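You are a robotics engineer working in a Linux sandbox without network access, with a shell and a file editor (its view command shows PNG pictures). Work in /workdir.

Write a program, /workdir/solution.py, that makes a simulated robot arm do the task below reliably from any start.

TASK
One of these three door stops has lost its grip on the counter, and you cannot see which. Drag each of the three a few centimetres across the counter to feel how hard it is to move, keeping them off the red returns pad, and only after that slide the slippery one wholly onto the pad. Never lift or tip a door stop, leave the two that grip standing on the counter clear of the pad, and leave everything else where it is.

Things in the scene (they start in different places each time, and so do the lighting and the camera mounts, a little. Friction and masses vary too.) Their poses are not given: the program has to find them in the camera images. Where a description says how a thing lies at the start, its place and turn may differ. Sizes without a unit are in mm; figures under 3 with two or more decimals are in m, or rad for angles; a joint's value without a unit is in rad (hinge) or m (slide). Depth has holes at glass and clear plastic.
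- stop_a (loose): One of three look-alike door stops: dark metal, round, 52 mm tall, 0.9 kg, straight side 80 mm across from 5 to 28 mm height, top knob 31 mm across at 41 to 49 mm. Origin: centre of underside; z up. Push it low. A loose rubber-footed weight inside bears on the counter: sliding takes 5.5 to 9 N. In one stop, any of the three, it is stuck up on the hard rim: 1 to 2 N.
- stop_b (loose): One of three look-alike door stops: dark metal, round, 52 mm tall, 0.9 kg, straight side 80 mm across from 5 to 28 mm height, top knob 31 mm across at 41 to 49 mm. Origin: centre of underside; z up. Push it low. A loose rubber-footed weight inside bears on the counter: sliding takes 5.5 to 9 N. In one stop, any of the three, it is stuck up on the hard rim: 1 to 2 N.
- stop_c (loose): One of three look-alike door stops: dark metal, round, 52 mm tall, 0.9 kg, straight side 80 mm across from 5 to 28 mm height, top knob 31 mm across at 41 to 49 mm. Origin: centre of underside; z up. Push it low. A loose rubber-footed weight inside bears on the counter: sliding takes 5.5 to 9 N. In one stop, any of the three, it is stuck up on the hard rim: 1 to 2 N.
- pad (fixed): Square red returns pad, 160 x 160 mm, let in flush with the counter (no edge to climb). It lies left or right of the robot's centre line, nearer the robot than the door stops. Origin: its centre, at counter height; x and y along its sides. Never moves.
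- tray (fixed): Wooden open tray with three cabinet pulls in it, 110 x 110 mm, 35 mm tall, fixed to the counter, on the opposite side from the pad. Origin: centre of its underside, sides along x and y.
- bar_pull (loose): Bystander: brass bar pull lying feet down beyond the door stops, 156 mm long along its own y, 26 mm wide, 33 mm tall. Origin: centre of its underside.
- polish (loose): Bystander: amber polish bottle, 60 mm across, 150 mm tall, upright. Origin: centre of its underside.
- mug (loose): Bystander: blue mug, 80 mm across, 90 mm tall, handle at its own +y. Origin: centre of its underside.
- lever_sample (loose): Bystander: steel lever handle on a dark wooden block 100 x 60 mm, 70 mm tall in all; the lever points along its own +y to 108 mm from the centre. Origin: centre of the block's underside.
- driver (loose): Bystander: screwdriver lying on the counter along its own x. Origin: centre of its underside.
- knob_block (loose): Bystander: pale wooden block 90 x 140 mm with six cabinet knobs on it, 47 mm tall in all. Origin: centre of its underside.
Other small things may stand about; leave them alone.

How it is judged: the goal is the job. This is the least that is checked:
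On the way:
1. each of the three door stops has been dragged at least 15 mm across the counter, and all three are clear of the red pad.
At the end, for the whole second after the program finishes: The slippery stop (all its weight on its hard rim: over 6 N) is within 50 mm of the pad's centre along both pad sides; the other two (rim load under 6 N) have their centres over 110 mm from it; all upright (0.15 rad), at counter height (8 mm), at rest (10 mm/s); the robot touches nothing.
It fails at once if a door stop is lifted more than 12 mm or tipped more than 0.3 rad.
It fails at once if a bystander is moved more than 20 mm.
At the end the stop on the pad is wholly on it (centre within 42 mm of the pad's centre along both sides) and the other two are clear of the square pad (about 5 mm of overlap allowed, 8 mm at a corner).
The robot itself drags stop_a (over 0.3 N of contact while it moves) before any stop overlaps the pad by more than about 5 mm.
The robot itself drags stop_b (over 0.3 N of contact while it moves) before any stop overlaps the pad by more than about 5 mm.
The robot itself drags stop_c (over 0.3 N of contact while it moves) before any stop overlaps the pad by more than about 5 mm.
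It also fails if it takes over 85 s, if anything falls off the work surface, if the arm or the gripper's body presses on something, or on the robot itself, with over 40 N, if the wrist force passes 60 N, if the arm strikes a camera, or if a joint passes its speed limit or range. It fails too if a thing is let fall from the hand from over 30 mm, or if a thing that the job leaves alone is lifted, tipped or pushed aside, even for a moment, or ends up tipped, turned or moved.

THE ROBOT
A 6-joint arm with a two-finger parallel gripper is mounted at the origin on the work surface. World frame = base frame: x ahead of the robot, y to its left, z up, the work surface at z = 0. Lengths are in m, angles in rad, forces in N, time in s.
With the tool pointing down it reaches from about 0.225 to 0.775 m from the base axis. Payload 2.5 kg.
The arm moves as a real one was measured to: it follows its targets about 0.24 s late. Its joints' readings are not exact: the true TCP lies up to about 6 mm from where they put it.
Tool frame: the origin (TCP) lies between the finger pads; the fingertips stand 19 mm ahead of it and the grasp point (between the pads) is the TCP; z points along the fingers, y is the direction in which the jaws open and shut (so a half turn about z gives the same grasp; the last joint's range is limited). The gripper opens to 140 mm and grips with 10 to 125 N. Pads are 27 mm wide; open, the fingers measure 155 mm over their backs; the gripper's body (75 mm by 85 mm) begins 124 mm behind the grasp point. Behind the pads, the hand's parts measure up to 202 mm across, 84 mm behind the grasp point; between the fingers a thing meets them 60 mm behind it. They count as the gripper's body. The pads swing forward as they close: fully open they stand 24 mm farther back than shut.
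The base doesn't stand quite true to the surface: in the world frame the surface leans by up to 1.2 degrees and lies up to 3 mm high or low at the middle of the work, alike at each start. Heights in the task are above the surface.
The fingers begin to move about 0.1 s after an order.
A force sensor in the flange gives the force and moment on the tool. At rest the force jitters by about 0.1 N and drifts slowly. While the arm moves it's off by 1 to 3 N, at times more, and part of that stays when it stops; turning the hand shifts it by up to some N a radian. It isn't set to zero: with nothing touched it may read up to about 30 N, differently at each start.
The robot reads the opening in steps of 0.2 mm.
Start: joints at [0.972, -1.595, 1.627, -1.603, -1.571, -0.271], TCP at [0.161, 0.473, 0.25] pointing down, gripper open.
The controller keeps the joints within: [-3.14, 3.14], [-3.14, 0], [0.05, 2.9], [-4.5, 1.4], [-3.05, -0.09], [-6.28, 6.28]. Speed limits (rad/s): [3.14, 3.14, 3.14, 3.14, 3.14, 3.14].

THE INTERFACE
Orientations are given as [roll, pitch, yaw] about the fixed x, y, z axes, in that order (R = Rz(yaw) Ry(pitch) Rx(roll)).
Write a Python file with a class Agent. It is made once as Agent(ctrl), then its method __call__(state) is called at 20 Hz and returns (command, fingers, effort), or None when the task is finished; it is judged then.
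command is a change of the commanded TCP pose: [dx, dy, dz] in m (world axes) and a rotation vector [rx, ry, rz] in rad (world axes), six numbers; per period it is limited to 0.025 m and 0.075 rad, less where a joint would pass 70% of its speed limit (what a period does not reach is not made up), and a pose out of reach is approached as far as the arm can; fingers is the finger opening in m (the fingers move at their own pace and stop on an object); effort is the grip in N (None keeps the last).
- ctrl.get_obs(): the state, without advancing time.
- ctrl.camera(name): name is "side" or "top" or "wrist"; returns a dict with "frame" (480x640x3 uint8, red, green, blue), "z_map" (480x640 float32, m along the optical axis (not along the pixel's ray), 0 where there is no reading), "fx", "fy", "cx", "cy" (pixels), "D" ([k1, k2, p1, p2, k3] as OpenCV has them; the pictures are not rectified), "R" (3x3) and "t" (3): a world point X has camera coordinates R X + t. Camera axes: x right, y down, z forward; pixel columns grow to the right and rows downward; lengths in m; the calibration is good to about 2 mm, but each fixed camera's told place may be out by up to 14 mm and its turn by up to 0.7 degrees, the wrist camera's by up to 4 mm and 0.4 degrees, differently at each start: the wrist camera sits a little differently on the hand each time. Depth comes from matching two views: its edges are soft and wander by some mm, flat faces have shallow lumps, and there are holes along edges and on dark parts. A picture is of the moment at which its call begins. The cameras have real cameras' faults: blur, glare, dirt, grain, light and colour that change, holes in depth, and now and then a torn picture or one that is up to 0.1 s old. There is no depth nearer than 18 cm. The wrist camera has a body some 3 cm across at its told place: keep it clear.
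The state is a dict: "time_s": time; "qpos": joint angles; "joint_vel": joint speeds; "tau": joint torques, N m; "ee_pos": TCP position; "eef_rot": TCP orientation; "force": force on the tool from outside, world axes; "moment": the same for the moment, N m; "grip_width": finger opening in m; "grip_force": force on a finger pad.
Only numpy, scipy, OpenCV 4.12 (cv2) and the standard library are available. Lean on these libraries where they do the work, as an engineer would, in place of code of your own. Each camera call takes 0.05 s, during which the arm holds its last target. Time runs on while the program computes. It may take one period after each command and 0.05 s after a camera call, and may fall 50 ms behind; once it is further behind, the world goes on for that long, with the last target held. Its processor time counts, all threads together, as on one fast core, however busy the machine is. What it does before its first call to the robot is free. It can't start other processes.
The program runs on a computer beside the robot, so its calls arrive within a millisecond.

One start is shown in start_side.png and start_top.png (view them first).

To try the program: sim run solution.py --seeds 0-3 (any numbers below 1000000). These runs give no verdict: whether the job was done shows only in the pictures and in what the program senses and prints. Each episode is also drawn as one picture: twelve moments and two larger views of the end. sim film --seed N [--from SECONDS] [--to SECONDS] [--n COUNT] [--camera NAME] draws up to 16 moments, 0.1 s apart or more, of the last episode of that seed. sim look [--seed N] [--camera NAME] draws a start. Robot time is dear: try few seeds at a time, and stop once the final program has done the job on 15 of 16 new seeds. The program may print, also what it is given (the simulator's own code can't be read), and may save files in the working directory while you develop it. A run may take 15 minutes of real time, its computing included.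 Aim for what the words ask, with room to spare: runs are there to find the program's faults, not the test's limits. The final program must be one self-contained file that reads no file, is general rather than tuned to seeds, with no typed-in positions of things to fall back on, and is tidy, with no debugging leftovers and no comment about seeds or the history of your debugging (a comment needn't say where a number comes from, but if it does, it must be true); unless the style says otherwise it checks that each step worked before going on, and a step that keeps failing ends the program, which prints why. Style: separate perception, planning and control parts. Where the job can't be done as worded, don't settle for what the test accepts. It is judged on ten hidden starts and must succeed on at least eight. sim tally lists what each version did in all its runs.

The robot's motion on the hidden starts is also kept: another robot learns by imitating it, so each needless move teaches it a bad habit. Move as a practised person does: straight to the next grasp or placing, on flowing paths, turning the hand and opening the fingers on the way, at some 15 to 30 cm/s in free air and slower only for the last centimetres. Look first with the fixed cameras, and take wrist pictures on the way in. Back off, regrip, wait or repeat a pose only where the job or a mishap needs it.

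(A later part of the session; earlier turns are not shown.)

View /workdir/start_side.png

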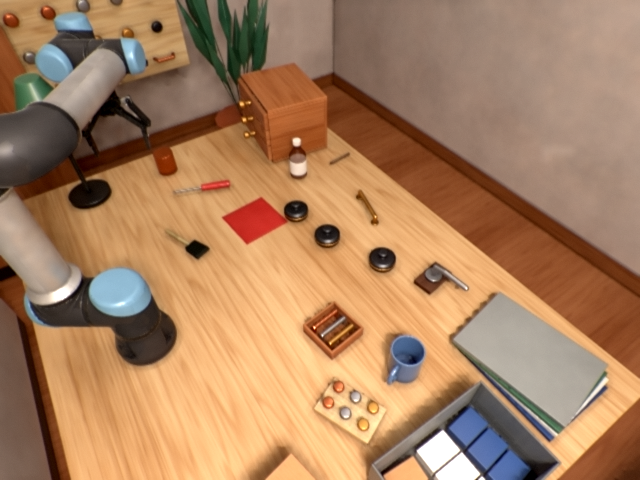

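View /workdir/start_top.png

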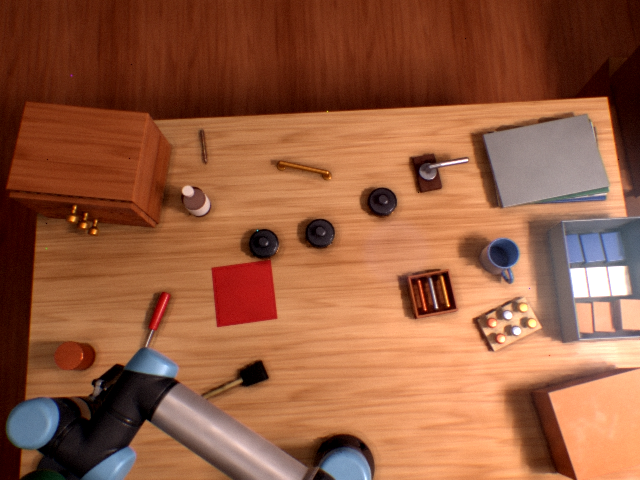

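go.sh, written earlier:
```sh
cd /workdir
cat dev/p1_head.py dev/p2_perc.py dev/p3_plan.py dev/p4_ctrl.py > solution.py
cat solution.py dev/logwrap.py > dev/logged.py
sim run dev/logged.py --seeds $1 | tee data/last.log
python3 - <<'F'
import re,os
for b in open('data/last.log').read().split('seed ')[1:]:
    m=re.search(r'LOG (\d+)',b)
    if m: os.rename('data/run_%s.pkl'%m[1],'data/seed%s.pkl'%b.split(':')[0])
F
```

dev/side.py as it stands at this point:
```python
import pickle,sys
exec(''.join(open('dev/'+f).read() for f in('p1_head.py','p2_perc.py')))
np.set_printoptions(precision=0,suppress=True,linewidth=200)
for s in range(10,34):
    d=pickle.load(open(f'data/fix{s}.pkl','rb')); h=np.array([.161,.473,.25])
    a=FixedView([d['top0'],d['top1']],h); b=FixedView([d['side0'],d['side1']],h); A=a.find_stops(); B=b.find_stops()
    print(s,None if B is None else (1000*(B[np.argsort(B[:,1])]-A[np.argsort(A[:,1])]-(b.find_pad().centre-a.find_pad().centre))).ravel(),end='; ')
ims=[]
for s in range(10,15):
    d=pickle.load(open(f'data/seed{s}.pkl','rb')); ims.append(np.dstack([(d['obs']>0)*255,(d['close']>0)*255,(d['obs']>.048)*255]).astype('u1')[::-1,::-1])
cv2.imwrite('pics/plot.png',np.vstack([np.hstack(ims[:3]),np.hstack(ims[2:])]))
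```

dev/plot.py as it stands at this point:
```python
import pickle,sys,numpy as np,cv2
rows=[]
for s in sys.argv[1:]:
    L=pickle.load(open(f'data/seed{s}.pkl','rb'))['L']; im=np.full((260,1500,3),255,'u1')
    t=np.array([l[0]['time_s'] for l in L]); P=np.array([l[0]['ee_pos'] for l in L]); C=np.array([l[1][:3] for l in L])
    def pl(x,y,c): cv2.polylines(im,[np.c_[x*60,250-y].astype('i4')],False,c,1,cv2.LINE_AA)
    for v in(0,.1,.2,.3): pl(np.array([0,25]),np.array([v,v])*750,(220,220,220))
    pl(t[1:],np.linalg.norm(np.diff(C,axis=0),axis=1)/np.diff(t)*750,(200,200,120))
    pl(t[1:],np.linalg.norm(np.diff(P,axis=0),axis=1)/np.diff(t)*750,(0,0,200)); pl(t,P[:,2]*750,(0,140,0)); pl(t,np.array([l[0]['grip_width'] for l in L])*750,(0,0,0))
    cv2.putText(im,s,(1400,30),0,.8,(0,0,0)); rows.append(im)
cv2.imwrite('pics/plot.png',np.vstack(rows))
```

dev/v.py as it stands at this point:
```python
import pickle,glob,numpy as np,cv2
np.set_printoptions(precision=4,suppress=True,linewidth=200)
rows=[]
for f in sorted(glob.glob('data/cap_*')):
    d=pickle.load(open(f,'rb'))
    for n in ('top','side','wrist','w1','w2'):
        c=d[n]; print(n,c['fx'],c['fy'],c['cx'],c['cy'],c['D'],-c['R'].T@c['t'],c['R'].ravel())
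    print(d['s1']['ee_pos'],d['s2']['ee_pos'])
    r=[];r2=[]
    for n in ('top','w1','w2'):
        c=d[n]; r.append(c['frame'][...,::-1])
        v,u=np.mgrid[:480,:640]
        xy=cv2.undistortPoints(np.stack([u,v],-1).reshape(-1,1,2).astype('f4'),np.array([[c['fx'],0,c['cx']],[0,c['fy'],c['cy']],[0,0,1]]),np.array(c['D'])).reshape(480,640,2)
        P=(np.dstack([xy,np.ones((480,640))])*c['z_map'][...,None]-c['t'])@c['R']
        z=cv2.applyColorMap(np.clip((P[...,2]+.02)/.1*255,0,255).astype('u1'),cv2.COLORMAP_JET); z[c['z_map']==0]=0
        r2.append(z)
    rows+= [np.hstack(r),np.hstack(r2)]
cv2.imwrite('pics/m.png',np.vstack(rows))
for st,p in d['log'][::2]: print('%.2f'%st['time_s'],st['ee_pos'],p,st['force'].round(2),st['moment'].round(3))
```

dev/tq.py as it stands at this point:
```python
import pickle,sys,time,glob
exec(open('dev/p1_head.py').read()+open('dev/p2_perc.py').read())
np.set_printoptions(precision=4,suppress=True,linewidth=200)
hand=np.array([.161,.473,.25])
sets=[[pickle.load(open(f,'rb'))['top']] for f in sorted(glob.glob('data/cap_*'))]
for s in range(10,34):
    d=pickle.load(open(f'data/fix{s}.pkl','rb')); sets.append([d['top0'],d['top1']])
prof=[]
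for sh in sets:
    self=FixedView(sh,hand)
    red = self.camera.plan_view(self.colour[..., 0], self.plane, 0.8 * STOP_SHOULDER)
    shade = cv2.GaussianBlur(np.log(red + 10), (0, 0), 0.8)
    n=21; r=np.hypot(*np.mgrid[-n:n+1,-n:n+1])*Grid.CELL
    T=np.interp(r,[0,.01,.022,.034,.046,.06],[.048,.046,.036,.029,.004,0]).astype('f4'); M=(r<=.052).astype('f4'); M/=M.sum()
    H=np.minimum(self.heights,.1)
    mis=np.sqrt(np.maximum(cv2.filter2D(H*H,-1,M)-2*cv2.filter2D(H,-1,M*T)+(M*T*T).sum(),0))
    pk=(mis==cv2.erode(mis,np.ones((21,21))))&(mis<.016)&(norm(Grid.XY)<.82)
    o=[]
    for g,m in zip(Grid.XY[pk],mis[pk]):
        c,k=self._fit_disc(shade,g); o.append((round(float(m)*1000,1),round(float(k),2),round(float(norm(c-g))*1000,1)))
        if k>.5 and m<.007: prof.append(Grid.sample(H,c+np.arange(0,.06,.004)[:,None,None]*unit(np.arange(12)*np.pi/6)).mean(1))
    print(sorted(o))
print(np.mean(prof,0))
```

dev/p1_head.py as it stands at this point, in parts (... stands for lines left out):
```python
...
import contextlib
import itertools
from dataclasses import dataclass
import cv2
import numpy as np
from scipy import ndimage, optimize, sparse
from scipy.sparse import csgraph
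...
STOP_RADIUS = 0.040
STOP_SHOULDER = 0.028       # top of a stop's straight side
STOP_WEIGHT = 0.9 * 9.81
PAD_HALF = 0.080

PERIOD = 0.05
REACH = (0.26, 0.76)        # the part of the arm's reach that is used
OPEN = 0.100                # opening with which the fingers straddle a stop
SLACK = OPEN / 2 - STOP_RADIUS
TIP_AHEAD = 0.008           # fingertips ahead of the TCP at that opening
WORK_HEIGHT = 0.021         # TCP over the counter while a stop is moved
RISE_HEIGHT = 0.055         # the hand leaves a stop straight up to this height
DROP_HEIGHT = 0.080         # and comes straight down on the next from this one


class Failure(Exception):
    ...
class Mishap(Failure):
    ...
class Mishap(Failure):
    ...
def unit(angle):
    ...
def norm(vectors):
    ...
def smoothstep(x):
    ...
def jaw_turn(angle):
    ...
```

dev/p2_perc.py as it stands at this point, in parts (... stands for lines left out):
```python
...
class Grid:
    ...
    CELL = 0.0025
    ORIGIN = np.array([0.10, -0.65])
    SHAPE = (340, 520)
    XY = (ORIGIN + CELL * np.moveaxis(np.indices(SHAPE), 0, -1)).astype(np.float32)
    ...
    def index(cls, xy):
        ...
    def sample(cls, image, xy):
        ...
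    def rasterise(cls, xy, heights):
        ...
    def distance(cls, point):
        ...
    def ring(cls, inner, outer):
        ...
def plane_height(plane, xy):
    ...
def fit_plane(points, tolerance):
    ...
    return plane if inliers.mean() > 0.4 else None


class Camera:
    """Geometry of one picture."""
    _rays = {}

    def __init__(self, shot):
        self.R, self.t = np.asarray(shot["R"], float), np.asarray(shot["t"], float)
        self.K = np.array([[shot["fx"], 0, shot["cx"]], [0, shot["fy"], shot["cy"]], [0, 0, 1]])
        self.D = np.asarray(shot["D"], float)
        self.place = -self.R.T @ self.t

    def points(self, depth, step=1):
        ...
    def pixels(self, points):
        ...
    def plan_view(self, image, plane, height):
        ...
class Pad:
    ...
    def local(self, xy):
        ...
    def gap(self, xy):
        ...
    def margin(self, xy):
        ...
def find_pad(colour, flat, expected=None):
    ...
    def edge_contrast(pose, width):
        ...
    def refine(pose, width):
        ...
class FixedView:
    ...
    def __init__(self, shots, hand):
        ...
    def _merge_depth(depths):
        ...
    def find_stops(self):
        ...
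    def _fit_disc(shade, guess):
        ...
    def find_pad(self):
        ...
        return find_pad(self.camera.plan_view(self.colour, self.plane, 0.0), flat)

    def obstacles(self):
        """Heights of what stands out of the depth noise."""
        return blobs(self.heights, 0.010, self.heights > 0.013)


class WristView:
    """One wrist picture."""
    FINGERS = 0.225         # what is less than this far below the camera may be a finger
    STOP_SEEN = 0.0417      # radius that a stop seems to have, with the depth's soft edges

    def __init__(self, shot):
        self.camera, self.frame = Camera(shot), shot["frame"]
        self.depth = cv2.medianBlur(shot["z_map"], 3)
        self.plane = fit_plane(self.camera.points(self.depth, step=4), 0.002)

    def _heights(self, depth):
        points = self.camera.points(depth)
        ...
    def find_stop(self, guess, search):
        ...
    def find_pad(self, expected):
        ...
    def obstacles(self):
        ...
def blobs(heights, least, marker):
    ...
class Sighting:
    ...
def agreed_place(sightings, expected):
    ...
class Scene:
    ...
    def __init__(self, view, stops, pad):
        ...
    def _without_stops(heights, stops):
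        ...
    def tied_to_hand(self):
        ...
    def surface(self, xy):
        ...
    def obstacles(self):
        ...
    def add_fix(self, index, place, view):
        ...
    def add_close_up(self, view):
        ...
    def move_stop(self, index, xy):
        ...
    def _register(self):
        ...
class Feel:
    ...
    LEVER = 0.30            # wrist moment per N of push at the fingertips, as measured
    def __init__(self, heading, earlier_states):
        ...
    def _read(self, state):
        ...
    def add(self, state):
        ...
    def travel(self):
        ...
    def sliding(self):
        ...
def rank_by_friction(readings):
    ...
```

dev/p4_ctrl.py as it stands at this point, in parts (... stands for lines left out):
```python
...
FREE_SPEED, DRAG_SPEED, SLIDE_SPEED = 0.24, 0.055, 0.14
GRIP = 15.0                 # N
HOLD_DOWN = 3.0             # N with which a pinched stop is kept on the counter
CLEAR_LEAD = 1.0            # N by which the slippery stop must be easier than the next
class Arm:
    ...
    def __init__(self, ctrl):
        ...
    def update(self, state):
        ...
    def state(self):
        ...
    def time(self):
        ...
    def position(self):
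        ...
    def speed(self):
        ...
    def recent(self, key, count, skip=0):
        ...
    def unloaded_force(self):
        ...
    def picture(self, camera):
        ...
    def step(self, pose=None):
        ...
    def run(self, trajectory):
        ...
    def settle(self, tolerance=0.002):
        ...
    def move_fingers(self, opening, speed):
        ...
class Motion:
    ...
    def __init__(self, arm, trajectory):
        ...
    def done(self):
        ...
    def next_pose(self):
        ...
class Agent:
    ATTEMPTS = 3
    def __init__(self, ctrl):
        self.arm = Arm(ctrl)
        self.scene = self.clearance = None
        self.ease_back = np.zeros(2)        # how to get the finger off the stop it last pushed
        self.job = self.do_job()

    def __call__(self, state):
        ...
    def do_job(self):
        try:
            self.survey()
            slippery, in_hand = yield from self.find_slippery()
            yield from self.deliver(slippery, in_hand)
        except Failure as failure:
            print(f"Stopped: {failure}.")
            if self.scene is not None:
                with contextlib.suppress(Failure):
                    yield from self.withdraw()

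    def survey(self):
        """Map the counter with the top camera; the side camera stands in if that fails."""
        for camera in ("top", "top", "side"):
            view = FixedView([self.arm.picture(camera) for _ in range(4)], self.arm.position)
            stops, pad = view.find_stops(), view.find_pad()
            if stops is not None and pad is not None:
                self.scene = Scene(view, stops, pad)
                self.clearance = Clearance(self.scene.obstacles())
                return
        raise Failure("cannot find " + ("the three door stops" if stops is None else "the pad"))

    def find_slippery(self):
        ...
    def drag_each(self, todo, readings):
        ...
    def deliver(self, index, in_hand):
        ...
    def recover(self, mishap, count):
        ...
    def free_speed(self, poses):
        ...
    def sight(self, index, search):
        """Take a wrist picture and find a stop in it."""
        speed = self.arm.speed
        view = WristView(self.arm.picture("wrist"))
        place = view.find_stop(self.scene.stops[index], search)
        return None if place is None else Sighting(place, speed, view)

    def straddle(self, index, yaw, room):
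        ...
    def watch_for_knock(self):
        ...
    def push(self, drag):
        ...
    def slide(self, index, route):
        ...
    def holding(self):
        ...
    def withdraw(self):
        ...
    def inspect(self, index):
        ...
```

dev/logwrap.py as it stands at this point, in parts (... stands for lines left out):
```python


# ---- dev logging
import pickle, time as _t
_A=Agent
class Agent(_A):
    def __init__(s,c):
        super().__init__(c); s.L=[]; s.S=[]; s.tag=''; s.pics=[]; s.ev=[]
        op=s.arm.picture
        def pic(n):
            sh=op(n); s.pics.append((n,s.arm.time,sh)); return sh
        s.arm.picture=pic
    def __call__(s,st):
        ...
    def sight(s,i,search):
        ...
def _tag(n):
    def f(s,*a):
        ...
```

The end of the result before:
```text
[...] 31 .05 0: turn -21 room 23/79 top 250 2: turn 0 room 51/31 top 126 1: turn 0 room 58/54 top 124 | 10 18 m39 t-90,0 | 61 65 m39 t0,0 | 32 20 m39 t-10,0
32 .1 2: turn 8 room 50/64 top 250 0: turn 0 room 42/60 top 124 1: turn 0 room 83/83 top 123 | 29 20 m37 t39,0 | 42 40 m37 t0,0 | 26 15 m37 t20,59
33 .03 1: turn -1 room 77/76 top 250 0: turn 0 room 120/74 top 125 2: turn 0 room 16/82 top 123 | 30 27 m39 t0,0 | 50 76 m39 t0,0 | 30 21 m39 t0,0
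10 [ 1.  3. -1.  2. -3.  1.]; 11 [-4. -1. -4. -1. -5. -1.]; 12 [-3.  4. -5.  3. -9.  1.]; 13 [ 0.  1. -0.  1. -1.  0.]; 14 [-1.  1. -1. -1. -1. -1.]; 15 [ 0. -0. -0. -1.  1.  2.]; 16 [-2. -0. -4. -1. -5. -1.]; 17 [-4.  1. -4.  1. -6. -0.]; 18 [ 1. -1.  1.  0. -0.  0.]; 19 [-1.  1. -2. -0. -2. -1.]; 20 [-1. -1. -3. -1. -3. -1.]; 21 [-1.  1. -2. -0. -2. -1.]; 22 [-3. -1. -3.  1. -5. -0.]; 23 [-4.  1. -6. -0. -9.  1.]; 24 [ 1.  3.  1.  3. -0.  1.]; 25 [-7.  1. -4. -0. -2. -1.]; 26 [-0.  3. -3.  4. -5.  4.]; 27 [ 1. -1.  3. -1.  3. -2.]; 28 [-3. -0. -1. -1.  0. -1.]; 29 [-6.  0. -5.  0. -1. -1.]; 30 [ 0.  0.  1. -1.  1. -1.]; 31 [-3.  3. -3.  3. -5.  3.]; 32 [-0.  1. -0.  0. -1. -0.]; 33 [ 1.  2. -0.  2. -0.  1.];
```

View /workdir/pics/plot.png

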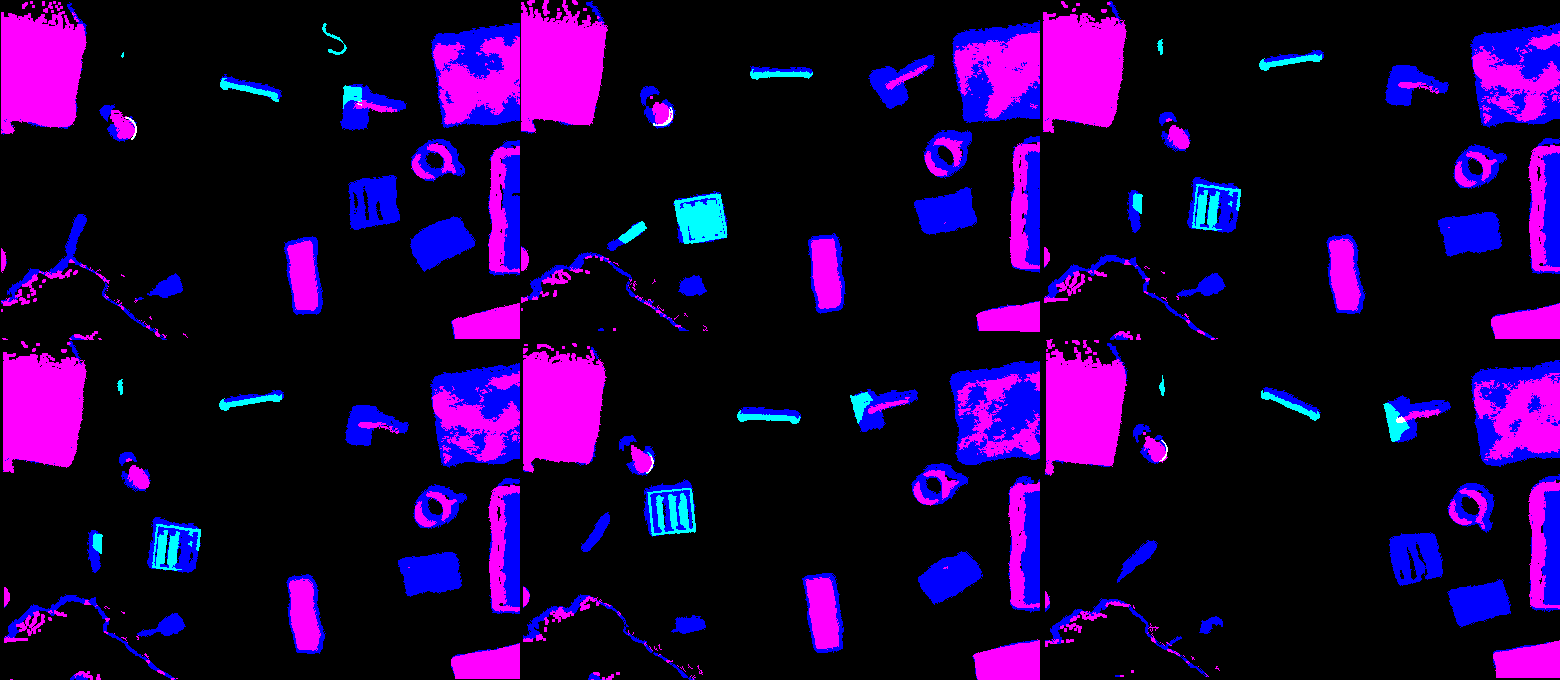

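```bash
cd /workdir; bash dev/go.sh 0,15,22,31; python3 dev/an.py 0 15 22 31
```

```text
seed 0: ran (19.52 s, 0.47 s of it while the program computed)
  peaks (forces smoothed over 0.04 s; joint_speed as a share of its limit): {'wrist_N': 12.94, 'joint_speed': 0.46}
  printed:
    Stop 3 slid 27 mm with a push of 5.1 N under a load of 8.4 N.
    Stop 2 slid 35 mm with a push of 4.8 N under a load of 12.4 N.
    Stop 1 slid 34 mm with a push of 8.1 N under a load of 15.1 N.
    Stop 2 is the slippery one, by 2.2 N.
    Done: the slippery stop stands 24 mm inside the pad's edge.
    LOG 220685650
seed 15: ran (19.49 s, 0.39 s of it while the program computed)
  peaks (forces smoothed over 0.04 s; joint_speed as a share of its limit): {'wrist_N': 10.48, 'joint_speed': 0.23}
  printed:
    Stop 1 slid 30 mm with a push of 7.4 N under a load of 13.8 N.
    Stop 2 slid 32 mm with a push of 3.2 N under a load of 8.8 N.
    Stop 3 slid 29 mm with a push of 8.3 N under a load of 14.8 N.
    Stop 2 is the slippery one, by 2.5 N.
    Done: the slippery stop stands 38 mm inside the pad's edge.
    LOG 220682773
seed 22: ran (18.32 s, 0.37 s of it while the program computed)
  peaks (forces smoothed over 0.04 s; joint_speed as a share of its limit): {'wrist_N': 10.81, 'joint_speed': 0.23}
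  printed:
    Stop 2 slid 50 mm with a push of 8.6 N under a load of 15.0 N.
    Stop 3 slid 27 mm with a push of 5.4 N under a load of 7.6 N.
    Stop 1 slid 30 mm with a push of 3.1 N under a load of 8.2 N.
    Stop 1 is the slippery one, by 2.9 N.
    Done: the slippery stop stands 39 mm inside the pad's edge.
    LOG 220689663
seed 31: ran (19.85 s, 0.4 s of it while the program computed)
  peaks (forces smoothed over 0.04 s; joint_speed as a share of its limit): {'wrist_N': 12.76, 'joint_speed': 0.18}
  printed:
    Stop 1 slid 22 mm with a push of 6.7 N under a load of 8.9 N.
    Stop 2 slid 25 mm with a push of 3.5 N under a load of 8.8 N.
    Stop 3 slid 39 mm with a push of 8.6 N under a load of 14.7 N.
    Stop 2 is the slippery one, by 2.8 N.
    Done: the slippery stop stands 40 mm inside the pad's edge.
    LOG 220683233
seed 0 drawn, picture: /workdir/pics/film_37_0.png
seed 15 drawn, picture: /workdir/pics/film_37_15.png
seed 22 drawn, picture: /workdir/pics/film_37_22.png
seed 31 drawn, picture: /workdir/pics/film_37_31.png
4 run
== seed 0 start gaps [307.9 183.6  73.7] straddle 0.2 push 3.9 straddle 5.1 push 6.9 straddle 8.1 push 9.9 straddle 11.1 slide 13.0 withdraw 16.9 inspect 18.1
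  push head 170 free 14.3  F 5.2 Fz -1.0  M/.3 5.3 side 0.06  2*pad 5.1 (5.0..5.2) Mz/F 2mm
  push head 350 free 6.9  F 5.0 Fz 3.2  M/.3 5.6 side 0.25  2*pad 4.6 (4.3..4.7) Mz/F -3mm
  push head 350 free 6.9  F 7.9 Fz 6.0  M/.3 9.3 side 0.05  2*pad 7.8 (7.5..7.9) Mz/F -5mm
  slide Fz [-0.1  0.  -0.2  6.8 11.3  7.   4.3  5.   3.9  4.1  4.5  3.7  3.9  3.2  3.2  2.1  1.3  1.3  1.4  0.9  1.3  1.6  2.   1.   1.7  1.8]
   Fxy [0.2 0.5 1.3 6.7 7.4 6.3 7.3 6.1 6.2 7.2 5.9 5.8 6.5 5.6 5.5 6.1 6.  6.  6.2 5.4 6.2 6.  5.  5.1 4.4 5.4] w 79.3
== seed 15 start gaps [359.7 225.5 132.5] straddle 0.2 push 3.9 straddle 5.1 push 7.0 straddle 8.2 push 10.0 straddle 11.2 slide 13.1 withdraw 16.9 inspect 18.1
  push head 340 free 11.7  F 6.7 Fz 4.5  M/.3 8.8 side 0.46  2*pad 7.4 (7.3..8.0) Mz/F -0mm
  push head 160 free 9.1  F 3.6 Fz -0.3  M/.3 3.2 side 0.02  2*pad 3.1 (3.0..3.2) Mz/F 3mm
  push head 340 free 11.7  F 9.4 Fz 5.9  M/.3 9.6 side -0.03  2*pad 8.2 (8.1..8.3) Mz/F -3mm
  slide Fz [ 0.  -0.3 -0.1  1.7  9.2  7.6  7.3  5.4  4.3  3.8  2.3  3.1  2.8  2.5  2.1  3.7  3.4  2.2  3.9  5.1  4.2  3.6  4.4  3.6  4.9  3.7]
   Fxy [0.7 0.9 0.9 2.9 1.6 6.8 7.  7.2 5.4 6.3 4.7 3.8 4.9 4.7 5.2 4.9 5.2 5.6 5.9 4.8 5.9 6.  5.6 5.7 5.4 5.4] w 78.8
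== seed 22 start gaps [187.8 -18.2 100.3] straddle 0.2 push 4.6 straddle 6.1 push 8.0 straddle 9.2 push 11.0 slide 12.2 withdraw 15.8 inspect 16.9
  push head 350 free 6.9  F 8.1 Fz 7.1  M/.3 10.3 side -0.53  2*pad 8.4 (7.9..8.6) Mz/F -5mm
  push head 170 free 11.7  F 5.7 Fz -1.7  M/.3 5.5 side -0.17  2*pad 5.3 (5.1..5.3) Mz/F 5mm
  push head 170 free 11.7  F 3.8 Fz -0.4  M/.3 3.3 side 0.06  2*pad 3.2 (3.1..3.2) Mz/F 1mm
  slide Fz [-0.5  2.5  2.3  2.4  5.5  5.1  4.   3.6  2.7  3.   3.4  3.8  4.6  5.7  4.9  5.6  3.7  2.4  3.9  2.6  2.4  2.5  2.6  4.2]
   Fxy [0.7 0.6 0.9 0.4 1.2 4.  4.9 3.8 5.5 3.8 4.7 6.7 5.7 6.5 7.  6.4 6.1 6.3 5.9 7.6 6.1 5.6 6.2 6.3] w 79.1
== seed 31 start gaps [268.2 162.1  46.4] straddle 0.2 push 4.2 straddle 5.5 push 7.3 straddle 8.5 push 10.5 straddle 11.7 slide 13.8 withdraw 17.2 inspect 18.3
  push head 140 free 19.5  F 6.6 Fz -0.9  M/.3 6.7 side -0.20  2*pad 6.4 (6.2..6.8) Mz/F -4mm
  push head 140 free 16.7  F 3.1 Fz -0.1  M/.3 3.6 side -0.26  2*pad 3.5 (3.2..3.6) Mz/F -1mm
  push head 320 free 3.0  F 8.3 Fz 5.9  M/.3 10.4 side 0.81  2*pad 8.7 (4.3..9.6) Mz/F 5mm
  slide Fz [ 0.3  0.   3.1  4.6 11.7  5.2  2.8 -0.1  1.4  1.7  1.9  2.3  2.6  3.8  2.6  3.2  1.9  2.4  0.8  0.1  2.1  2.5  2.5]
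   Fxy [0.  0.2 4.3 4.2 8.3 6.6 5.8 4.3 5.1 3.3 4.2 4.7 5.9 4.6 4.  4.9 5.1 5.  4.5 4.2 3.7 3.7 5. ] w 78.9
```

```bash
cd /workdir; cat > dev/fing.py <<'E'
import pickle,sys
exec(''.join(open('dev/'+f).read() for f in('p1_head.py','p2_perc.py')))
np.set_printoptions(precision=1,suppress=True,linewidth=200)
tiles=[]
for s in sys.argv[1:]:
    d=pickle.load(open(f'data/seed{s}.pkl','rb')); W=[p for p in d['pics'] if p[0]=='wrist']; out=[]; L=d['L']
    for (t,i,tag,p,v,pl,dbg),(n,tt,sh) in zip(d['S'],W):
        w=WristView(sh); P=w.camera.points(w.depth); R=w.camera.R
        ay=-R[0]; ay=ay*[1,1,0]/norm(ay[:2]); ay=-ay; ax=np.array([-ay[1],ay[0],0])
        Q=(P-p)@np.array([ax,ay,[0,0,1]]).T
        m=(abs(Q[:,0])<.03)&(abs(abs(Q[:,1])-.05)<.025)&(Q[:,2]>-.025)
        Q=Q[m]; f=Q[(abs(Q[:,0])<.008)&(Q[:,2]>-.002)&(Q[:,2]<.02)]
        l,r=f[f[:,1]<0],f[f[:,1]>0]
        out.append([len(l),len(r),500*(np.median(l[:,1])+np.median(r[:,1])),1000*(np.median(r[:,1])-np.median(l[:,1])),1000*np.percentile(Q[Q[:,2]>0,0],90),1000*np.percentile(Q[:,2],5)])
    felt=[]
    for k,(n,t,a) in enumerate(d['ev']):
        if n=='push':
            idx=[j for j,l in enumerate(L) if l[2]==n+str(k)]; u=unit(a[0]['heading']); on=[j for j in idx if L[j][0]['grip_force']>.1][0]
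            free=((L[on][0]['ee_pos']+L[on-1][0]['ee_pos'])/2-L[idx[0]][1][:3])[:2]@u
            felt.append(-1000*(free-.01)*(u@unit(L[on][1][3]-np.pi/2)))
    print(s,np.median(out,0),np.std(out,0),'felt',np.array(felt))
    im=np.zeros((420,640,3),'u1')
    for q in Q: cv2.circle(im,(int(320+q[1]*4000),int(130-q[2]*4000)),0,(255,255,255)); cv2.circle(im,(int(320+q[1]*4000),int(330-q[0]*4000)),0,(0,255,255))
    for y in(-.05,.05): cv2.rectangle(im,(int(320+y*4000),276),(int(320+y*4600),384),(0,0,255)); cv2.rectangle(im,(int(320+y*4000),0),(int(320+y*4600),162),(0,0,255))
    tiles.append(im)
cv2.imwrite('pics/m.png',np.vstack([np.hstack(tiles[i:i+3]) for i in(0,3,6)]))
E
python3 dev/fing.py 0 10 11 12 13 14 15 22 31
```

View /workdir/pics/m.png

```text
0 [147.  181.    3.   99.2  12.4  -0.2] [ 9.2 11.5  0.1  0.3  1.5  0.7] felt [3.  4.1 4.1]
10 [154.5  71.   -0.9  99.2  12.5  -3.9] [5.5 4.2 0.1 0.3 0.1 1. ] felt [-1.9 -1.8 -0.5]
11 [145.  161.    3.6 100.4  11.   -4.3] [16.5 21.4  2.1  0.2  2.2  3. ] felt [6.3 3.1 3. ]
12 [143.  110.    1.5 100.2  15.1  -1.8] [10.3 23.6  0.1  0.2  0.1  1. ] felt [4.1 0.5 0.5]
13 [130.  180.    4.3 100.1  14.4  -0.9] [10.6  7.5  0.   0.2  0.1  0.7] felt [3.1 3.1 6.2]
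14 [134.5 171.    2.9  99.7  12.7  -1.7] [20.8 20.8  2.3  0.1  0.8  3.2] felt [4.1 3.  0.6]
15 [149.   13.   -2.1  99.4  14.8  -2.5] [16.8 40.9  1.1  0.4  1.8  1.8] felt [-0.5 -1.9 -0.6]
22 [162.  122.    2.5 100.   13.1  -4.6] [11.  16.3  0.1  0.1  0.1  0.7] felt [4.1 0.5 0.6]
31 [140.  179.    5.2  99.6  16.4  -2. ] [6.5 6.8 2.7 0.1 0.2 1. ] felt [8.1 5.5 7.8]
```

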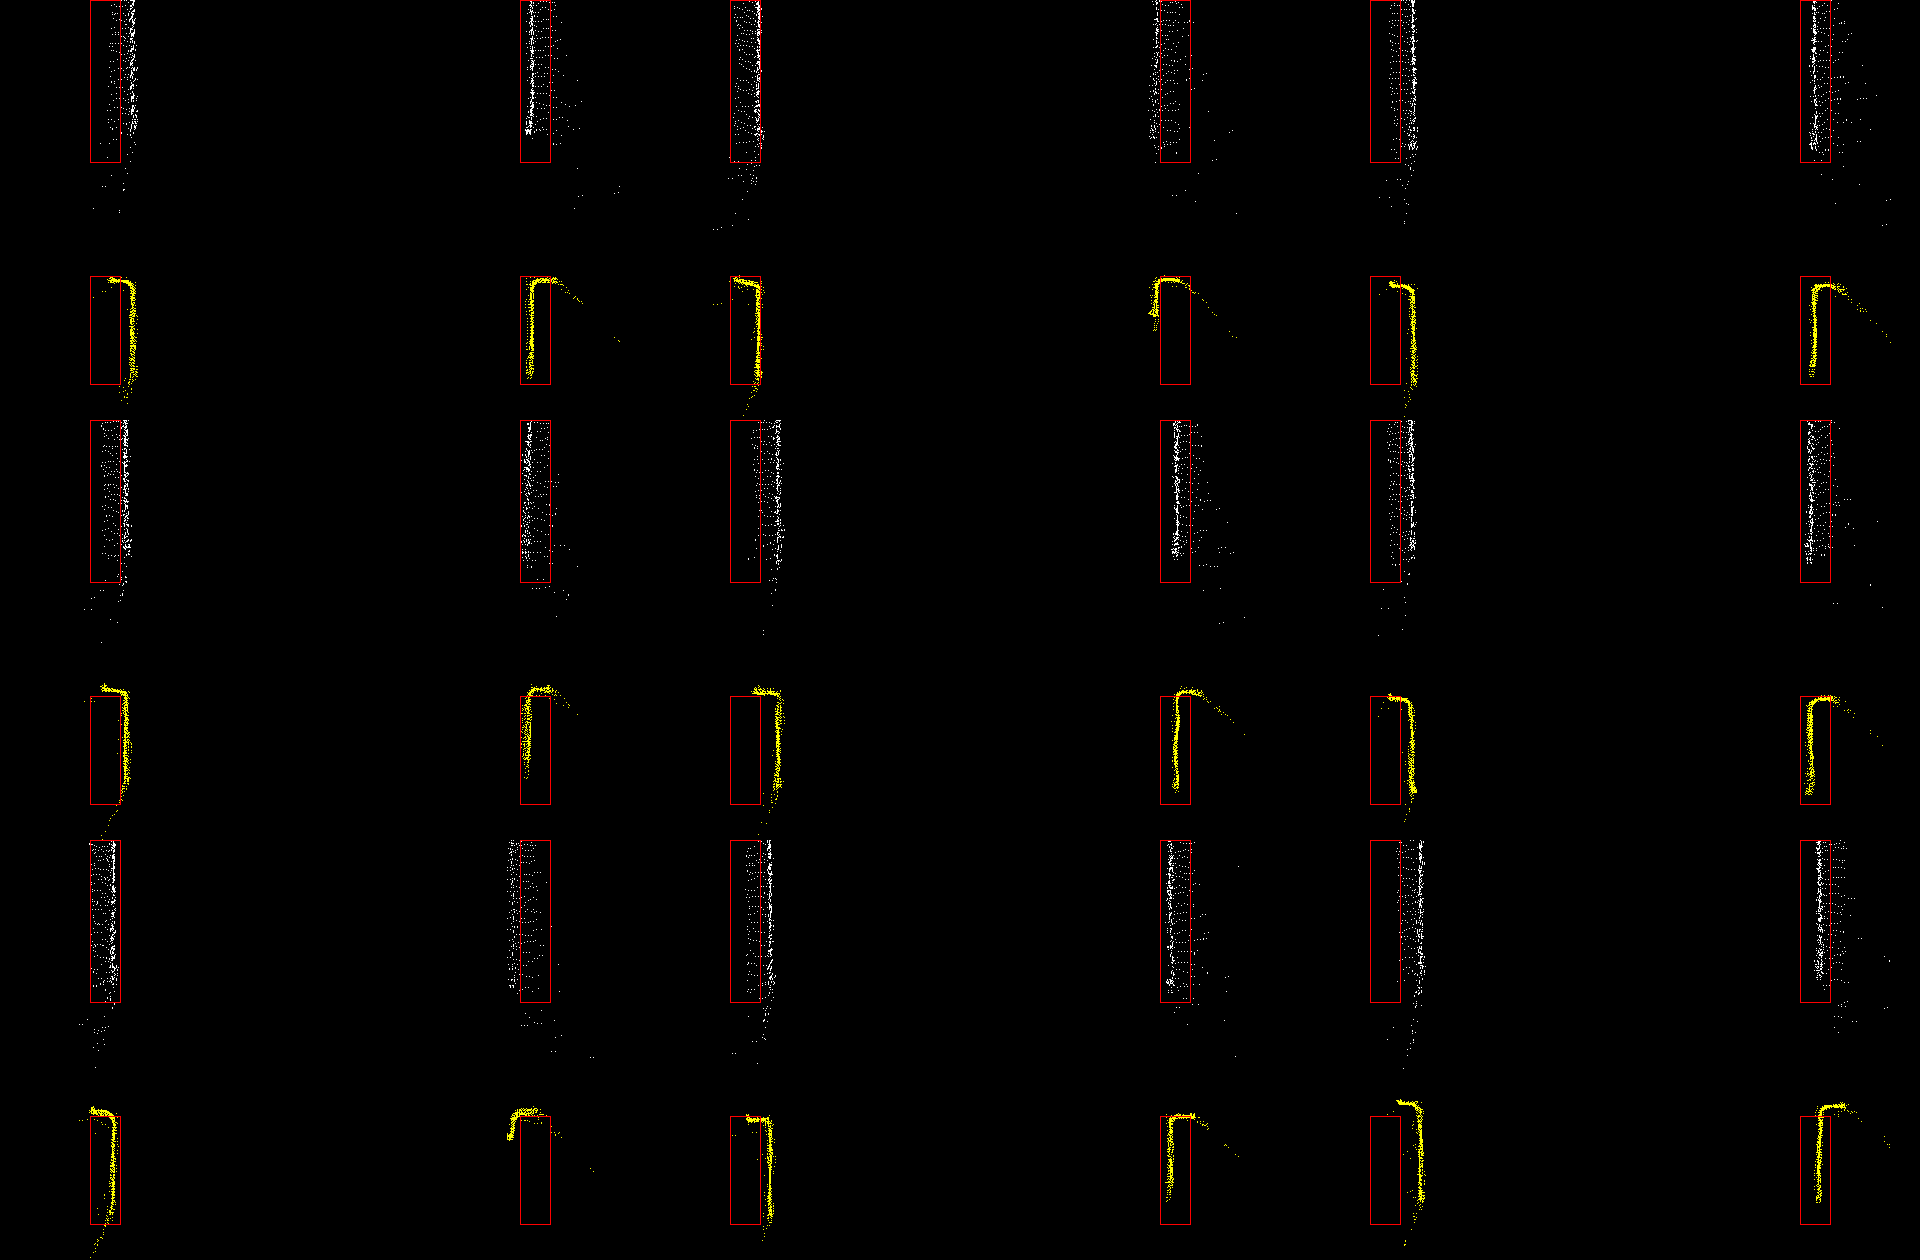

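```bash
cd /workdir; python3 - <<'E'
def edit(p,*pairs):
    s=open(p).read()
    for a,b in pairs:
        assert s.count(a)==1,(a,s.count(a)); s=s.replace(a,b)
    open(p,'w').write(s)
edit('dev/p1_head.py',('TIP_AHEAD = 0.008 ','FINGER_HALF_WIDTH = 0.0135\nTIP_AHEAD = 0.008 '))
edit('dev/p2_perc.py',('''class WristView:
    """One wrist picture."""''','''def wrist_correction(shot, state):
    """What to add to the wrist camera's told t so that it sees the fingers where they are.

    The hand must be at rest. Returns None if the picture does not show the fingers well.
    """
    camera, yaw = Camera(shot), state["eef_rot"][2]
    axes = np.c_[unit(np.array([yaw, yaw - np.pi / 2])), np.zeros(2)]
    points = camera.points(cv2.medianBlur(shot["z_map"], 3)) - state["ee_pos"]
    x, y = axes @ points[(points[:, 2] > 0.012) & (points[:, 2] < 0.035)].T
    y = y - np.sign(y) * state["grip_width"] / 2
    finger = (abs(x) < FINGER_HALF_WIDTH + 0.009) & (abs(y) < 0.014)
    inner_faces = finger & (abs(x) < 0.008)
    if inner_faces.sum() < 30:
        return None
    error = np.array([np.percentile(x[finger], 90) - FINGER_HALF_WIDTH, np.median(y[inner_faces])])
    return camera.R @ (error @ axes) if norm(error) < 0.010 else None


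class WristView:
    """One wrist picture."""'''),
('''    def __init__(self, shot):
        self.camera, self.frame = Camera(shot), shot["frame"]''','''    def __init__(self, shot, correction):
        self.camera, self.frame = Camera(dict(shot, t=shot["t"] + correction)), shot["frame"]'''))
edit('dev/p4_ctrl.py',('WristView(self.arm.picture("wrist"))','WristView(self.arm.picture("wrist"), self.correction)'),
('''            self.survey()
''','''            self.calibrate_wrist()
            self.survey()
'''),
('''        self.ease_back = np.zeros(2)        #''','''        self.correction = np.zeros(3)       # of the wrist camera's told place
        self.ease_back = np.zeros(2)        #'''),
('''    def survey(self):''','''    def calibrate_wrist(self):
        for _ in range(3):
            correction = wrist_correction(self.arm.picture("wrist"), self.arm.state)
            if correction is not None:
                self.correction = correction
                return
        print("The wrist camera does not see the fingers well; its told place is used.")

    def survey(self):'''))
E
python3 - <<'E'
import pickle,glob
exec(''.join(open('dev/'+f).read() for f in('p1_head.py','p2_perc.py')))
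for f in sorted(glob.glob('data/cap_*')):
    d=pickle.load(open(f,'rb')); print(wrist_correction(d['wrist'],d['log'][0][0])*1000,wrist_correction(d['w1'],d['s1'])*1000)
E
sed -i "s/^    def __init__(s,c):/    def __init__(s,c):/" dev/logwrap.py; bash dev/go.sh 31,3,21,23; python3 dev/an.py 31 3 21 23
```

```text
[-0.49332528  0.91817799  0.2181799 ] [-0.63519405  0.61995557  0.14729775]
[2.79640916 1.16709396 0.27764938] [2.99278225 1.13084117 0.26902243]
seed 31: ran (20.24 s, 0.69 s of it while the program computed)
  peaks (forces smoothed over 0.04 s; joint_speed as a share of its limit): {'wrist_N': 11.44, 'joint_speed': 0.18}
  printed:
    Stop 1 slid 30 mm with a push of 6.8 N under a load of 8.3 N.
    Stop 2 slid 30 mm with a push of 3.9 N under a load of 8.9 N.
    Stop 3 slid 32 mm with a push of 8.1 N under a load of 14.0 N.
    Stop 2 is the slippery one, by 2.0 N.
    Done: the slippery stop stands 38 mm inside the pad's edge.
    LOG 220851363
seed 3: ran (19.57 s, 0.62 s of it while the program computed)
  peaks (forces smoothed over 0.04 s; joint_speed as a share of its limit): {'wrist_N': 12.85, 'joint_speed': 0.21}
  printed:
    Stop 3 slid 32 mm with a push of 6.3 N under a load of 7.5 N.
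    Stop 2 slid 32 mm with a push of 5.8 N under a load of 13.2 N.
    Stop 1 slid 32 mm with a push of 9.6 N under a load of 16.2 N.
    Stop 2 is the slippery one, by 2.5 N.
    Done: the slippery stop stands 37 mm inside the pad's edge.
    LOG 220850114
seed 21: ran (18.51 s, 0.31 s of it while the program computed)
  peaks (forces smoothed over 0.04 s; joint_speed as a share of its limit): {'wrist_N': 8.97, 'joint_speed': 0.23}
  printed:
    Stop 1 slid 32 mm with a push of 7.6 N under a load of 13.3 N.
    Stop 2 slid 32 mm with a push of 5.5 N under a load of 8.4 N.
    Stop 3 slid 30 mm with a push of 4.2 N under a load of 12.0 N.
    Stop 3 is the slippery one, by 2.9 N.
    Done: the slippery stop stands 38 mm inside the pad's edge.
    LOG 220843005
seed 23: ran (20.47 s, 0.27 s of it while the program computed)
  peaks (forces smoothed over 0.04 s; joint_speed as a share of its limit): {'wrist_N': 15.3, 'joint_speed': 0.34}
  printed:
    Stop 3 slid 45 mm with a push of 6.2 N under a load of 8.1 N.
    Stop 2 slid 32 mm with a push of 3.9 N under a load of 9.2 N.
    Stop 1 slid 32 mm with a push of 7.6 N under a load of 12.6 N.
    Stop 2 is the slippery one, by 2.3 N.
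    Done: the slippery stop stands 38 mm inside the pad's edge.
    LOG 220853418
seed 3 drawn, picture: /workdir/pics/film_41_3.png
seed 21 drawn, picture: /workdir/pics/film_41_21.png
seed 23 drawn, picture: /workdir/pics/film_41_23.png
seed 31 drawn, picture: /workdir/pics/film_41_31.png
4 run
== seed 31 start gaps [268.  162.   46.3] straddle 0.2 push 4.6 straddle 5.9 push 7.7 straddle 8.9 push 10.9 straddle 12.1 slide 14.2 withdraw 17.6 inspect 18.8
  push head 140 free 11.7  F 6.8 Fz -0.3  M/.3 7.0 side -0.18  2*pad 6.6 (5.8..7.1) Mz/F -2mm
  push head 140 free 11.5  F 3.4 Fz 0.2  M/.3 4.1 side -0.24  2*pad 3.8 (3.4..4.0) Mz/F 0mm
  push head 320 free 9.2  F 8.5 Fz 5.4  M/.3 10.0 side 1.00  2*pad 8.5 (7.9..9.7) Mz/F 1mm
  slide Fz [ 0.7  0.8 -0.6  2.9  9.6  3.6  2.7  1.1  0.5 -0.3  1.5  2.5  2.4  2.8  3.1  3.   1.3  1.7  0.4 -1.3  0.8  3.   3.3]
   Fxy [0.5 0.6 1.  4.8 6.5 5.5 4.8 4.6 3.4 4.4 3.9 4.3 5.5 4.5 5.1 5.5 4.8 3.6 4.  4.3 3.4 3.7 3.8] w 78.9
== seed 3 start gaps [269.1 133.7  70.3] straddle 0.3 push 4.4 straddle 5.7 push 7.5 straddle 8.7 push 10.5 straddle 11.8 slide 13.7 withdraw 17.0 inspect 18.1
  push head 160 free 9.3  F 6.6 Fz -1.8  M/.3 6.4 side 0.19  2*pad 6.1 (5.9..6.7) Mz/F 2mm
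  push head 340 free 9.1  F 5.6 Fz 4.9  M/.3 7.1 side 0.09  2*pad 5.8 (5.3..5.9) Mz/F -2mm
  push head 340 free 9.2  F 9.5 Fz 7.2  M/.3 11.5 side -0.69  2*pad 9.6 (9.2..10.4) Mz/F -4mm
  slide Fz [-0.   0.9  0.3  2.5  7.2  3.8  3.1  3.8  4.3  2.8  5.2  4.6  6.2  7.1  7.8  7.9  6.6  7.3  6.9  6.9  6.2  4.5  5.5]
   Fxy [1.  0.9 0.8 2.1 0.9 6.7 6.  5.7 6.2 6.  6.6 7.  6.7 6.6 7.8 7.4 7.6 6.9 7.5 6.1 6.4 5.9 4.9] w 79.1
== seed 21 start gaps [-10.2 105.6 196.2] straddle 0.2 push 4.6 straddle 5.8 push 7.7 straddle 8.9 push 10.7 slide 11.9 withdraw 15.9 inspect 17.1
  push head 0 free 9.2  F 8.0 Fz 4.3  M/.3 8.4 side 0.01  2*pad 7.3 (7.1..7.9) Mz/F -1mm
  push head 180 free 9.3  F 5.6 Fz -0.6  M/.3 5.6 side -0.01  2*pad 5.4 (4.6..5.5) Mz/F -0mm
  push head 0 free 11.5  F 4.7 Fz 2.5  M/.3 4.9 side 0.06  2*pad 4.2 (3.9..4.3) Mz/F 1mm
  slide Fz [ 0.  -0.8 -1.8 -1.6  0.1 -4.3 -3.4 -2.5 -3.6 -2.3 -1.2 -0.2  0.3  1.7  2.3  4.   3.1  1.1  1.5  0.4 -0.4 -1.1 -1.4 -2.2 -0.7  0.1  0.7]
   Fxy [ 0.3  2.4  2.4  1.7  1.   7.5  9.   8.6  8.9  7.9 10.5  8.8  8.7  9.3  9.6  9.7  7.3  8.5  8.8  7.6  6.9  6.8  6.8  6.9  5.7  7.3  6.9] w 78.8
== seed 23 start gaps [224.6 112.7 -16.7] straddle 0.3 push 4.8 straddle 6.3 push 8.0 straddle 9.2 push 11.0 straddle 12.3 slide 14.3 withdraw 18.0 inspect 19.1
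  push head 130 free 11.7  F 6.2 Fz -0.4  M/.3 6.7 side 0.22  2*pad 6.1 (5.7..6.6) Mz/F 2mm
  push head 140 free 9.2  F 4.4 Fz 0.4  M/.3 4.1 side -0.06  2*pad 3.7 (3.5..3.7) Mz/F 4mm
  push head 320 free 9.3  F 8.2 Fz 4.7  M/.3 8.6 side 0.09  2*pad 7.5 (7.3..8.9) Mz/F -2mm
  slide Fz [ 0.   0.   0.   6.9 13.  10.8  8.   3.1  1.6 -0.2 -0.2  0.1  0.9  0.1  0.1 -0.1 -1.1 -0.7 -1.1 -0.4 -0.5  0.8  1.6  2.1  2.4]
   Fxy [0.  0.4 0.3 3.9 7.4 7.  6.8 5.6 4.8 3.7 5.  4.  3.2 3.7 4.  2.9 3.6 3.5 3.4 2.8 3.4 3.5 4.1 4.5 4.7] w 79.5
```

```bash
cd /workdir; cat > dev/sl.py <<'E'
import pickle,sys,numpy as np
np.set_printoptions(precision=1,suppress=True,linewidth=200)
d=pickle.load(open(f'data/seed{sys.argv[1]}.pkl','rb')); L=d['L']; a,b=map(float,sys.argv[2:4])
f0=np.median([l[0]['force'] for l in L if l[0]['time_s']>b and l[0]['grip_force']<.1][:8],0); m0=np.median([l[0]['moment'] for l in L if l[0]['time_s']>b and l[0]['grip_force']<.1][:8],0)
for st,tg,tag,op in L[::2]:
    if a<st['time_s']<b+2.5: print('%.2f'%st['time_s'],tag,st['ee_pos']*1000,'cmd z %.1f'%(tg[2]*1000),'yaw %.2f'%st['eef_rot'][2],'F',st['force']-f0,'M',(st['moment']-m0)/.3,'%.1f %.1f'%(st['grip_width']*1000,st['grip_force']))
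E
python3 dev/sl.py 21 10.6 14; sim film --seed 21 --from 11.8 --to 14.5 --n 8 --camera wrist
```

```text
10.65 straddle4 [608.3 118.6  44.4] cmd z 26.0 yaw 1.57 F [ 0.9 -0.4  1.1] M [ 0.   0.1 -0.3] 99.9 0.0
10.75 push5 [608.1 118.8  36.6] cmd z 26.0 yaw 1.57 F [ 0.8 -0.7  0.2] M [ 0.1  0.1 -0.1] 99.9 0.0
10.85 push5 [608.3 118.8  31.3] cmd z 25.9 yaw 1.57 F [ 0.6 -0.7 -0. ] M [ 0.1  0.1 -0.2] 99.9 0.0
10.95 push5 [609.3 118.9  28.4] cmd z 25.9 yaw 1.57 F [ 0.3 -0.7 -0. ] M [ 0.1  0.1 -0.2] 99.9 0.0
11.05 push5 [612.  118.9  27.1] cmd z 25.8 yaw 1.57 F [-0.5 -0.6  0.6] M [ 0.   0.1 -0.3] 99.9 0.0
11.15 push5 [616.  118.9  26.5] cmd z 25.8 yaw 1.57 F [ 0.4 -0.8 -0.8] M [ 0.1  0.  -0.2] 99.9 0.0
11.25 push5 [620.4 118.9  26. ] cmd z 25.7 yaw 1.57 F [-3.4 -0.9  3.3] M [ 0.1  4.7 -0.2] 99.9 2.0
11.35 push5 [625.6 119.   25.9] cmd z 25.7 yaw 1.57 F [-3.5 -0.7  2.9] M [ 0.2  5.  -0.2] 99.9 2.1
11.45 push5 [630.9 119.   25.8] cmd z 25.6 yaw 1.57 F [-4.4 -1.1  3.2] M [ 0.2  5.  -0.2] 99.9 2.1
11.55 push5 [636.4 119.   25.8] cmd z 25.6 yaw 1.57 F [-3.5 -0.5  3.1] M [ 0.1  5.  -0.2] 99.9 2.1
11.65 push5 [641.8 119.   25.7] cmd z 25.6 yaw 1.57 F [-3.8 -0.7  2.5] M [ 0.2  4.8 -0.2] 99.9 2.1
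11.75 push5 [646.3 118.9  25.7] cmd z 25.6 yaw 1.57 F [-3.3 -0.5  2.6] M [ 0.2  4.7 -0.2] 99.9 2.0
11.85 push5 [649.5 118.9  25.6] cmd z 25.6 yaw 1.57 F [-4.  -0.8  4. ] M [ 0.1  4.7 -0.2] 99.9 2.0
11.95 slide6 [651.2 118.9  25.6] cmd z 25.6 yaw 1.57 F [-4.  -1.4  3.6] M [ 0.1  4.8 -0.2] 99.9 2.0
12.05 slide6 [652.  119.   25.6] cmd z 25.6 yaw 1.57 F [-1.6 -1.2  2.4] M [ 0.2  2.8 -0.2] 97.2 1.4
12.15 slide6 [652.4 119.   25.6] cmd z 25.6 yaw 1.57 F [-2.1 -0.8  1.8] M [ 0.2  2.8 -0.3] 91.5 1.4
12.25 slide6 [652.6 119.   25.6] cmd z 25.6 yaw 1.57 F [-1.8 -0.3  2. ] M [ 0.2  2.8 -0.3] 85.7 1.3
12.35 slide6 [652.7 119.   25.6] cmd z 25.6 yaw 1.57 F [-2.3 -1.   1.6] M [ 0.2  2.6 -0.2] 80.0 1.3
12.45 slide6 [652.8 119.   25.7] cmd z 25.6 yaw 1.57 F [-4.3 -0.5  3.6] M [ 0.2  4.7 -0.2] 78.8 15.0
12.55 slide6 [652.7 118.9  25.7] cmd z 25.6 yaw 1.57 F [-1.1 -0.1  2.3] M [ 0.7  1.9 -0.3] 78.8 15.1
12.65 slide6 [652.1 118.7  25.8] cmd z 25.6 yaw 1.57 F [ 3.5 -0.2 -1.1] M [ 1.3 -3.4 -0.4] 78.8 15.7
12.75 slide6 [649.4 118.   25.8] cmd z 25.6 yaw 1.57 F [ 4.7  0.1 -0.3] M [ 1.1 -3.3 -0.3] 78.8 15.7
12.85 slide6 [644.3 116.7  25.8] cmd z 25.7 yaw 1.57 F [ 4.9 -0.   0.4] M [ 1.1 -3.6 -0.3] 78.8 15.7
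12.95 slide6 [636.5 114.8  25.9] cmd z 25.7 yaw 1.58 F [4.4 0.8 0.6] M [ 1.2 -3.6 -0.3] 78.8 15.7
13.05 slide6 [626.3 112.   26. ] cmd z 25.8 yaw 1.58 F [3.9 0.1 0.3] M [ 1.3 -3.5 -0.4] 78.8 15.7
13.15 slide6 [614.5 108.5  26.1] cmd z 25.8 yaw 1.60 F [4.8 1.  0.6] M [ 1.5 -3.3 -0.3] 78.8 15.7
13.25 slide6 [602.  104.2  26.2] cmd z 25.9 yaw 1.61 F [3.6 1.  0.9] M [ 1.7 -3.2 -0.4] 78.8 15.8
13.35 slide6 [589.5  99.   26.3] cmd z 25.9 yaw 1.64 F [5.5 1.5 1.2] M [ 2.1 -3.1 -0.3] 78.8 15.8
13.45 slide6 [577.2  92.8  26.5] cmd z 26.0 yaw 1.66 F [4.5 2.4 2.3] M [ 2.6 -3.1 -0.4] 78.8 15.8
13.55 slide6 [565.6  85.5  26.5] cmd z 26.0 yaw 1.69 F [4.4 1.4 3. ] M [ 3.1 -3.  -0.4] 78.8 15.9
13.65 slide6 [554.7  77.   26.6] cmd z 26.0 yaw 1.72 F [3.9 3.  3. ] M [ 3.8 -2.9 -0.5] 78.8 16.0
13.75 slide6 [544.9  67.4  26.7] cmd z 26.1 yaw 1.76 F [4.7 3.2 3.8] M [ 4.3 -2.5 -0.4] 78.8 16.0
13.85 slide6 [536.2  56.7  26.7] cmd z 26.1 yaw 1.80 F [3.4 4.3 4.9] M [ 4.9 -2.3 -0.6] 78.8 16.1
13.95 slide6 [528.7  45.2  26.7] cmd z 26.1 yaw 1.84 F [3.4 5.6 5.9] M [ 5.2 -1.9 -0.6] 78.8 16.1
14.05 slide6 [522.3  32.9  26.7] cmd z 26.2 yaw 1.88 F [3.  5.6 6. ] M [ 5.6 -1.5 -0.6] 78.8 16.2
14.15 slide6 [516.9  20.2  26.7] cmd z 26.3 yaw 1.92 F [3.5 5.  7.2] M [ 5.8 -1.  -0.6] 78.8 16.2
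14.25 slide6 [512.3   7.1  26.7] cmd z 26.3 yaw 1.96 F [1.6 6.5 6.8] M [ 5.8 -0.8 -0.6] 78.8 16.2
14.35 slide6 [508.4  -6.3  26.7] cmd z 26.4 yaw 2.00 F [1.  6.1 5.3] M [ 5.6 -0.5 -0.7] 78.8 16.2
14.45 slide6 [505.  -19.8  26.6] cmd z 26.4 yaw 2.04 F [1.7 5.1 4.3] M [ 5.4 -0.3 -0.5] 78.8 16.1
14.55 slide6 [501.9 -33.5  26.6] cmd z 26.4 yaw 2.08 F [0.9 5.1 6. ] M [ 5.  -0.2 -0.5] 78.8 16.1
14.65 slide6 [499.  -47.1  26.6] cmd z 26.5 yaw 2.12 F [0.7 4.8 3.1] M [ 5.1 -0.2 -0.5] 78.8 16.1
14.75 slide6 [496.4 -60.9  26.6] cmd z 26.5 yaw 2.16 F [1.3 4.2 3.6] M [ 4.7 -0.1 -0.4] 78.8 16.0
14.85 slide6 [493.8 -74.6  26.6] cmd z 26.5 yaw 2.19 F [-0.1  5.6  4.3] M [ 4.4 -0.1 -0.5] 78.8 16.0
14.95 slide6 [491.4 -88.4  26.6] cmd z 26.4 yaw 2.23 F [0.7 5.2 2.5] M [ 4.4 -0.1 -0.4] 78.8 15.9
15.05 slide6 [ 489.1 -102.2   26.5] cmd z 26.4 yaw 2.25 F [0.8 3.6 2.1] M [ 4.3 -0.1 -0.4] 78.8 15.9
15.15 slide6 [ 486.8 -116.    26.5] cmd z 26.4 yaw 2.28 F [-0.3  4.8  2.8] M [ 4.1 -0.1 -0.4] 78.8 15.9
15.25 slide6 [ 484.6 -129.9   26.5] cmd z 26.4 yaw 2.30 F [0.2 5.  1.3] M [ 4.1 -0.1 -0.3] 78.8 15.9
15.35 slide6 [ 482.5 -143.6   26.4] cmd z 26.3 yaw 2.32 F [-0.1  4.5  1. ] M [ 4.  -0.1 -0.3] 78.8 15.9
15.45 slide6 [ 480.5 -156.6   26.4] cmd z 26.3 yaw 2.34 F [-0.1  4.   1.7] M [ 3.9 -0.1 -0.4] 78.8 15.9
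15.55 slide6 [ 478.7 -167.8   26.4] cmd z 26.3 yaw 2.35 F [0.5 3.7 2.3] M [ 3.8 -0.2 -0.4] 78.8 15.9
15.65 slide6 [ 477.3 -176.6   26.3] cmd z 26.2 yaw 2.35 F [0.3 4.7 3.3] M [ 3.8 -0.3 -0.4] 78.8 15.9
15.75 slide6 [ 476.4 -182.6   26.3] cmd z 26.2 yaw 2.35 F [1.2 4.1 4. ] M [ 4.1 -0.3 -0.3] 78.8 16.0
15.85 slide6 [ 475.8 -186.2   26.3] cmd z 26.3 yaw 2.36 F [0.6 4.3 4.1] M [ 4.3 -0.3 -0.4] 78.8 16.0
15.95 withdraw7 [ 475.5 -188.    26.3] cmd z 26.3 yaw 2.36 F [0.7 5.  2.9] M [ 4.5 -0.3 -0.3] 78.8 16.0
16.05 withdraw7 [ 475.3 -188.9   26.3] cmd z 26.3 yaw 2.36 F [1.3 3.7 0.1] M [ 3.2 -1.  -0.1] 79.3 8.2
16.15 withdraw7 [ 475.1 -189.6   26.3] cmd z 27.6 yaw 2.36 F [-0.  -0.2  0.2] M [-0. -0.  0.] 89.3 0.0
16.25 withdraw7 [ 475.  -189.8   26.3] cmd z 34.2 yaw 2.36 F [0.  0.1 0.2] M [-0. -0.  0.] 99.8 0.0
16.35 withdraw7 [ 474.9 -189.9   27.4] cmd z 48.1 yaw 2.36 F [-0.2 -0.1 -1.2] M [ 0.1 -0.  -0.1] 99.9 0.0
16.45 withdraw7 [ 474.9 -189.9   31.7] cmd z 69.0 yaw 2.36 F [-1.6  0.1 -1. ] M [ 0.1 -0.  -0.1] 99.9 0.0
picture: /workdir/pics/part_1_21.png
```

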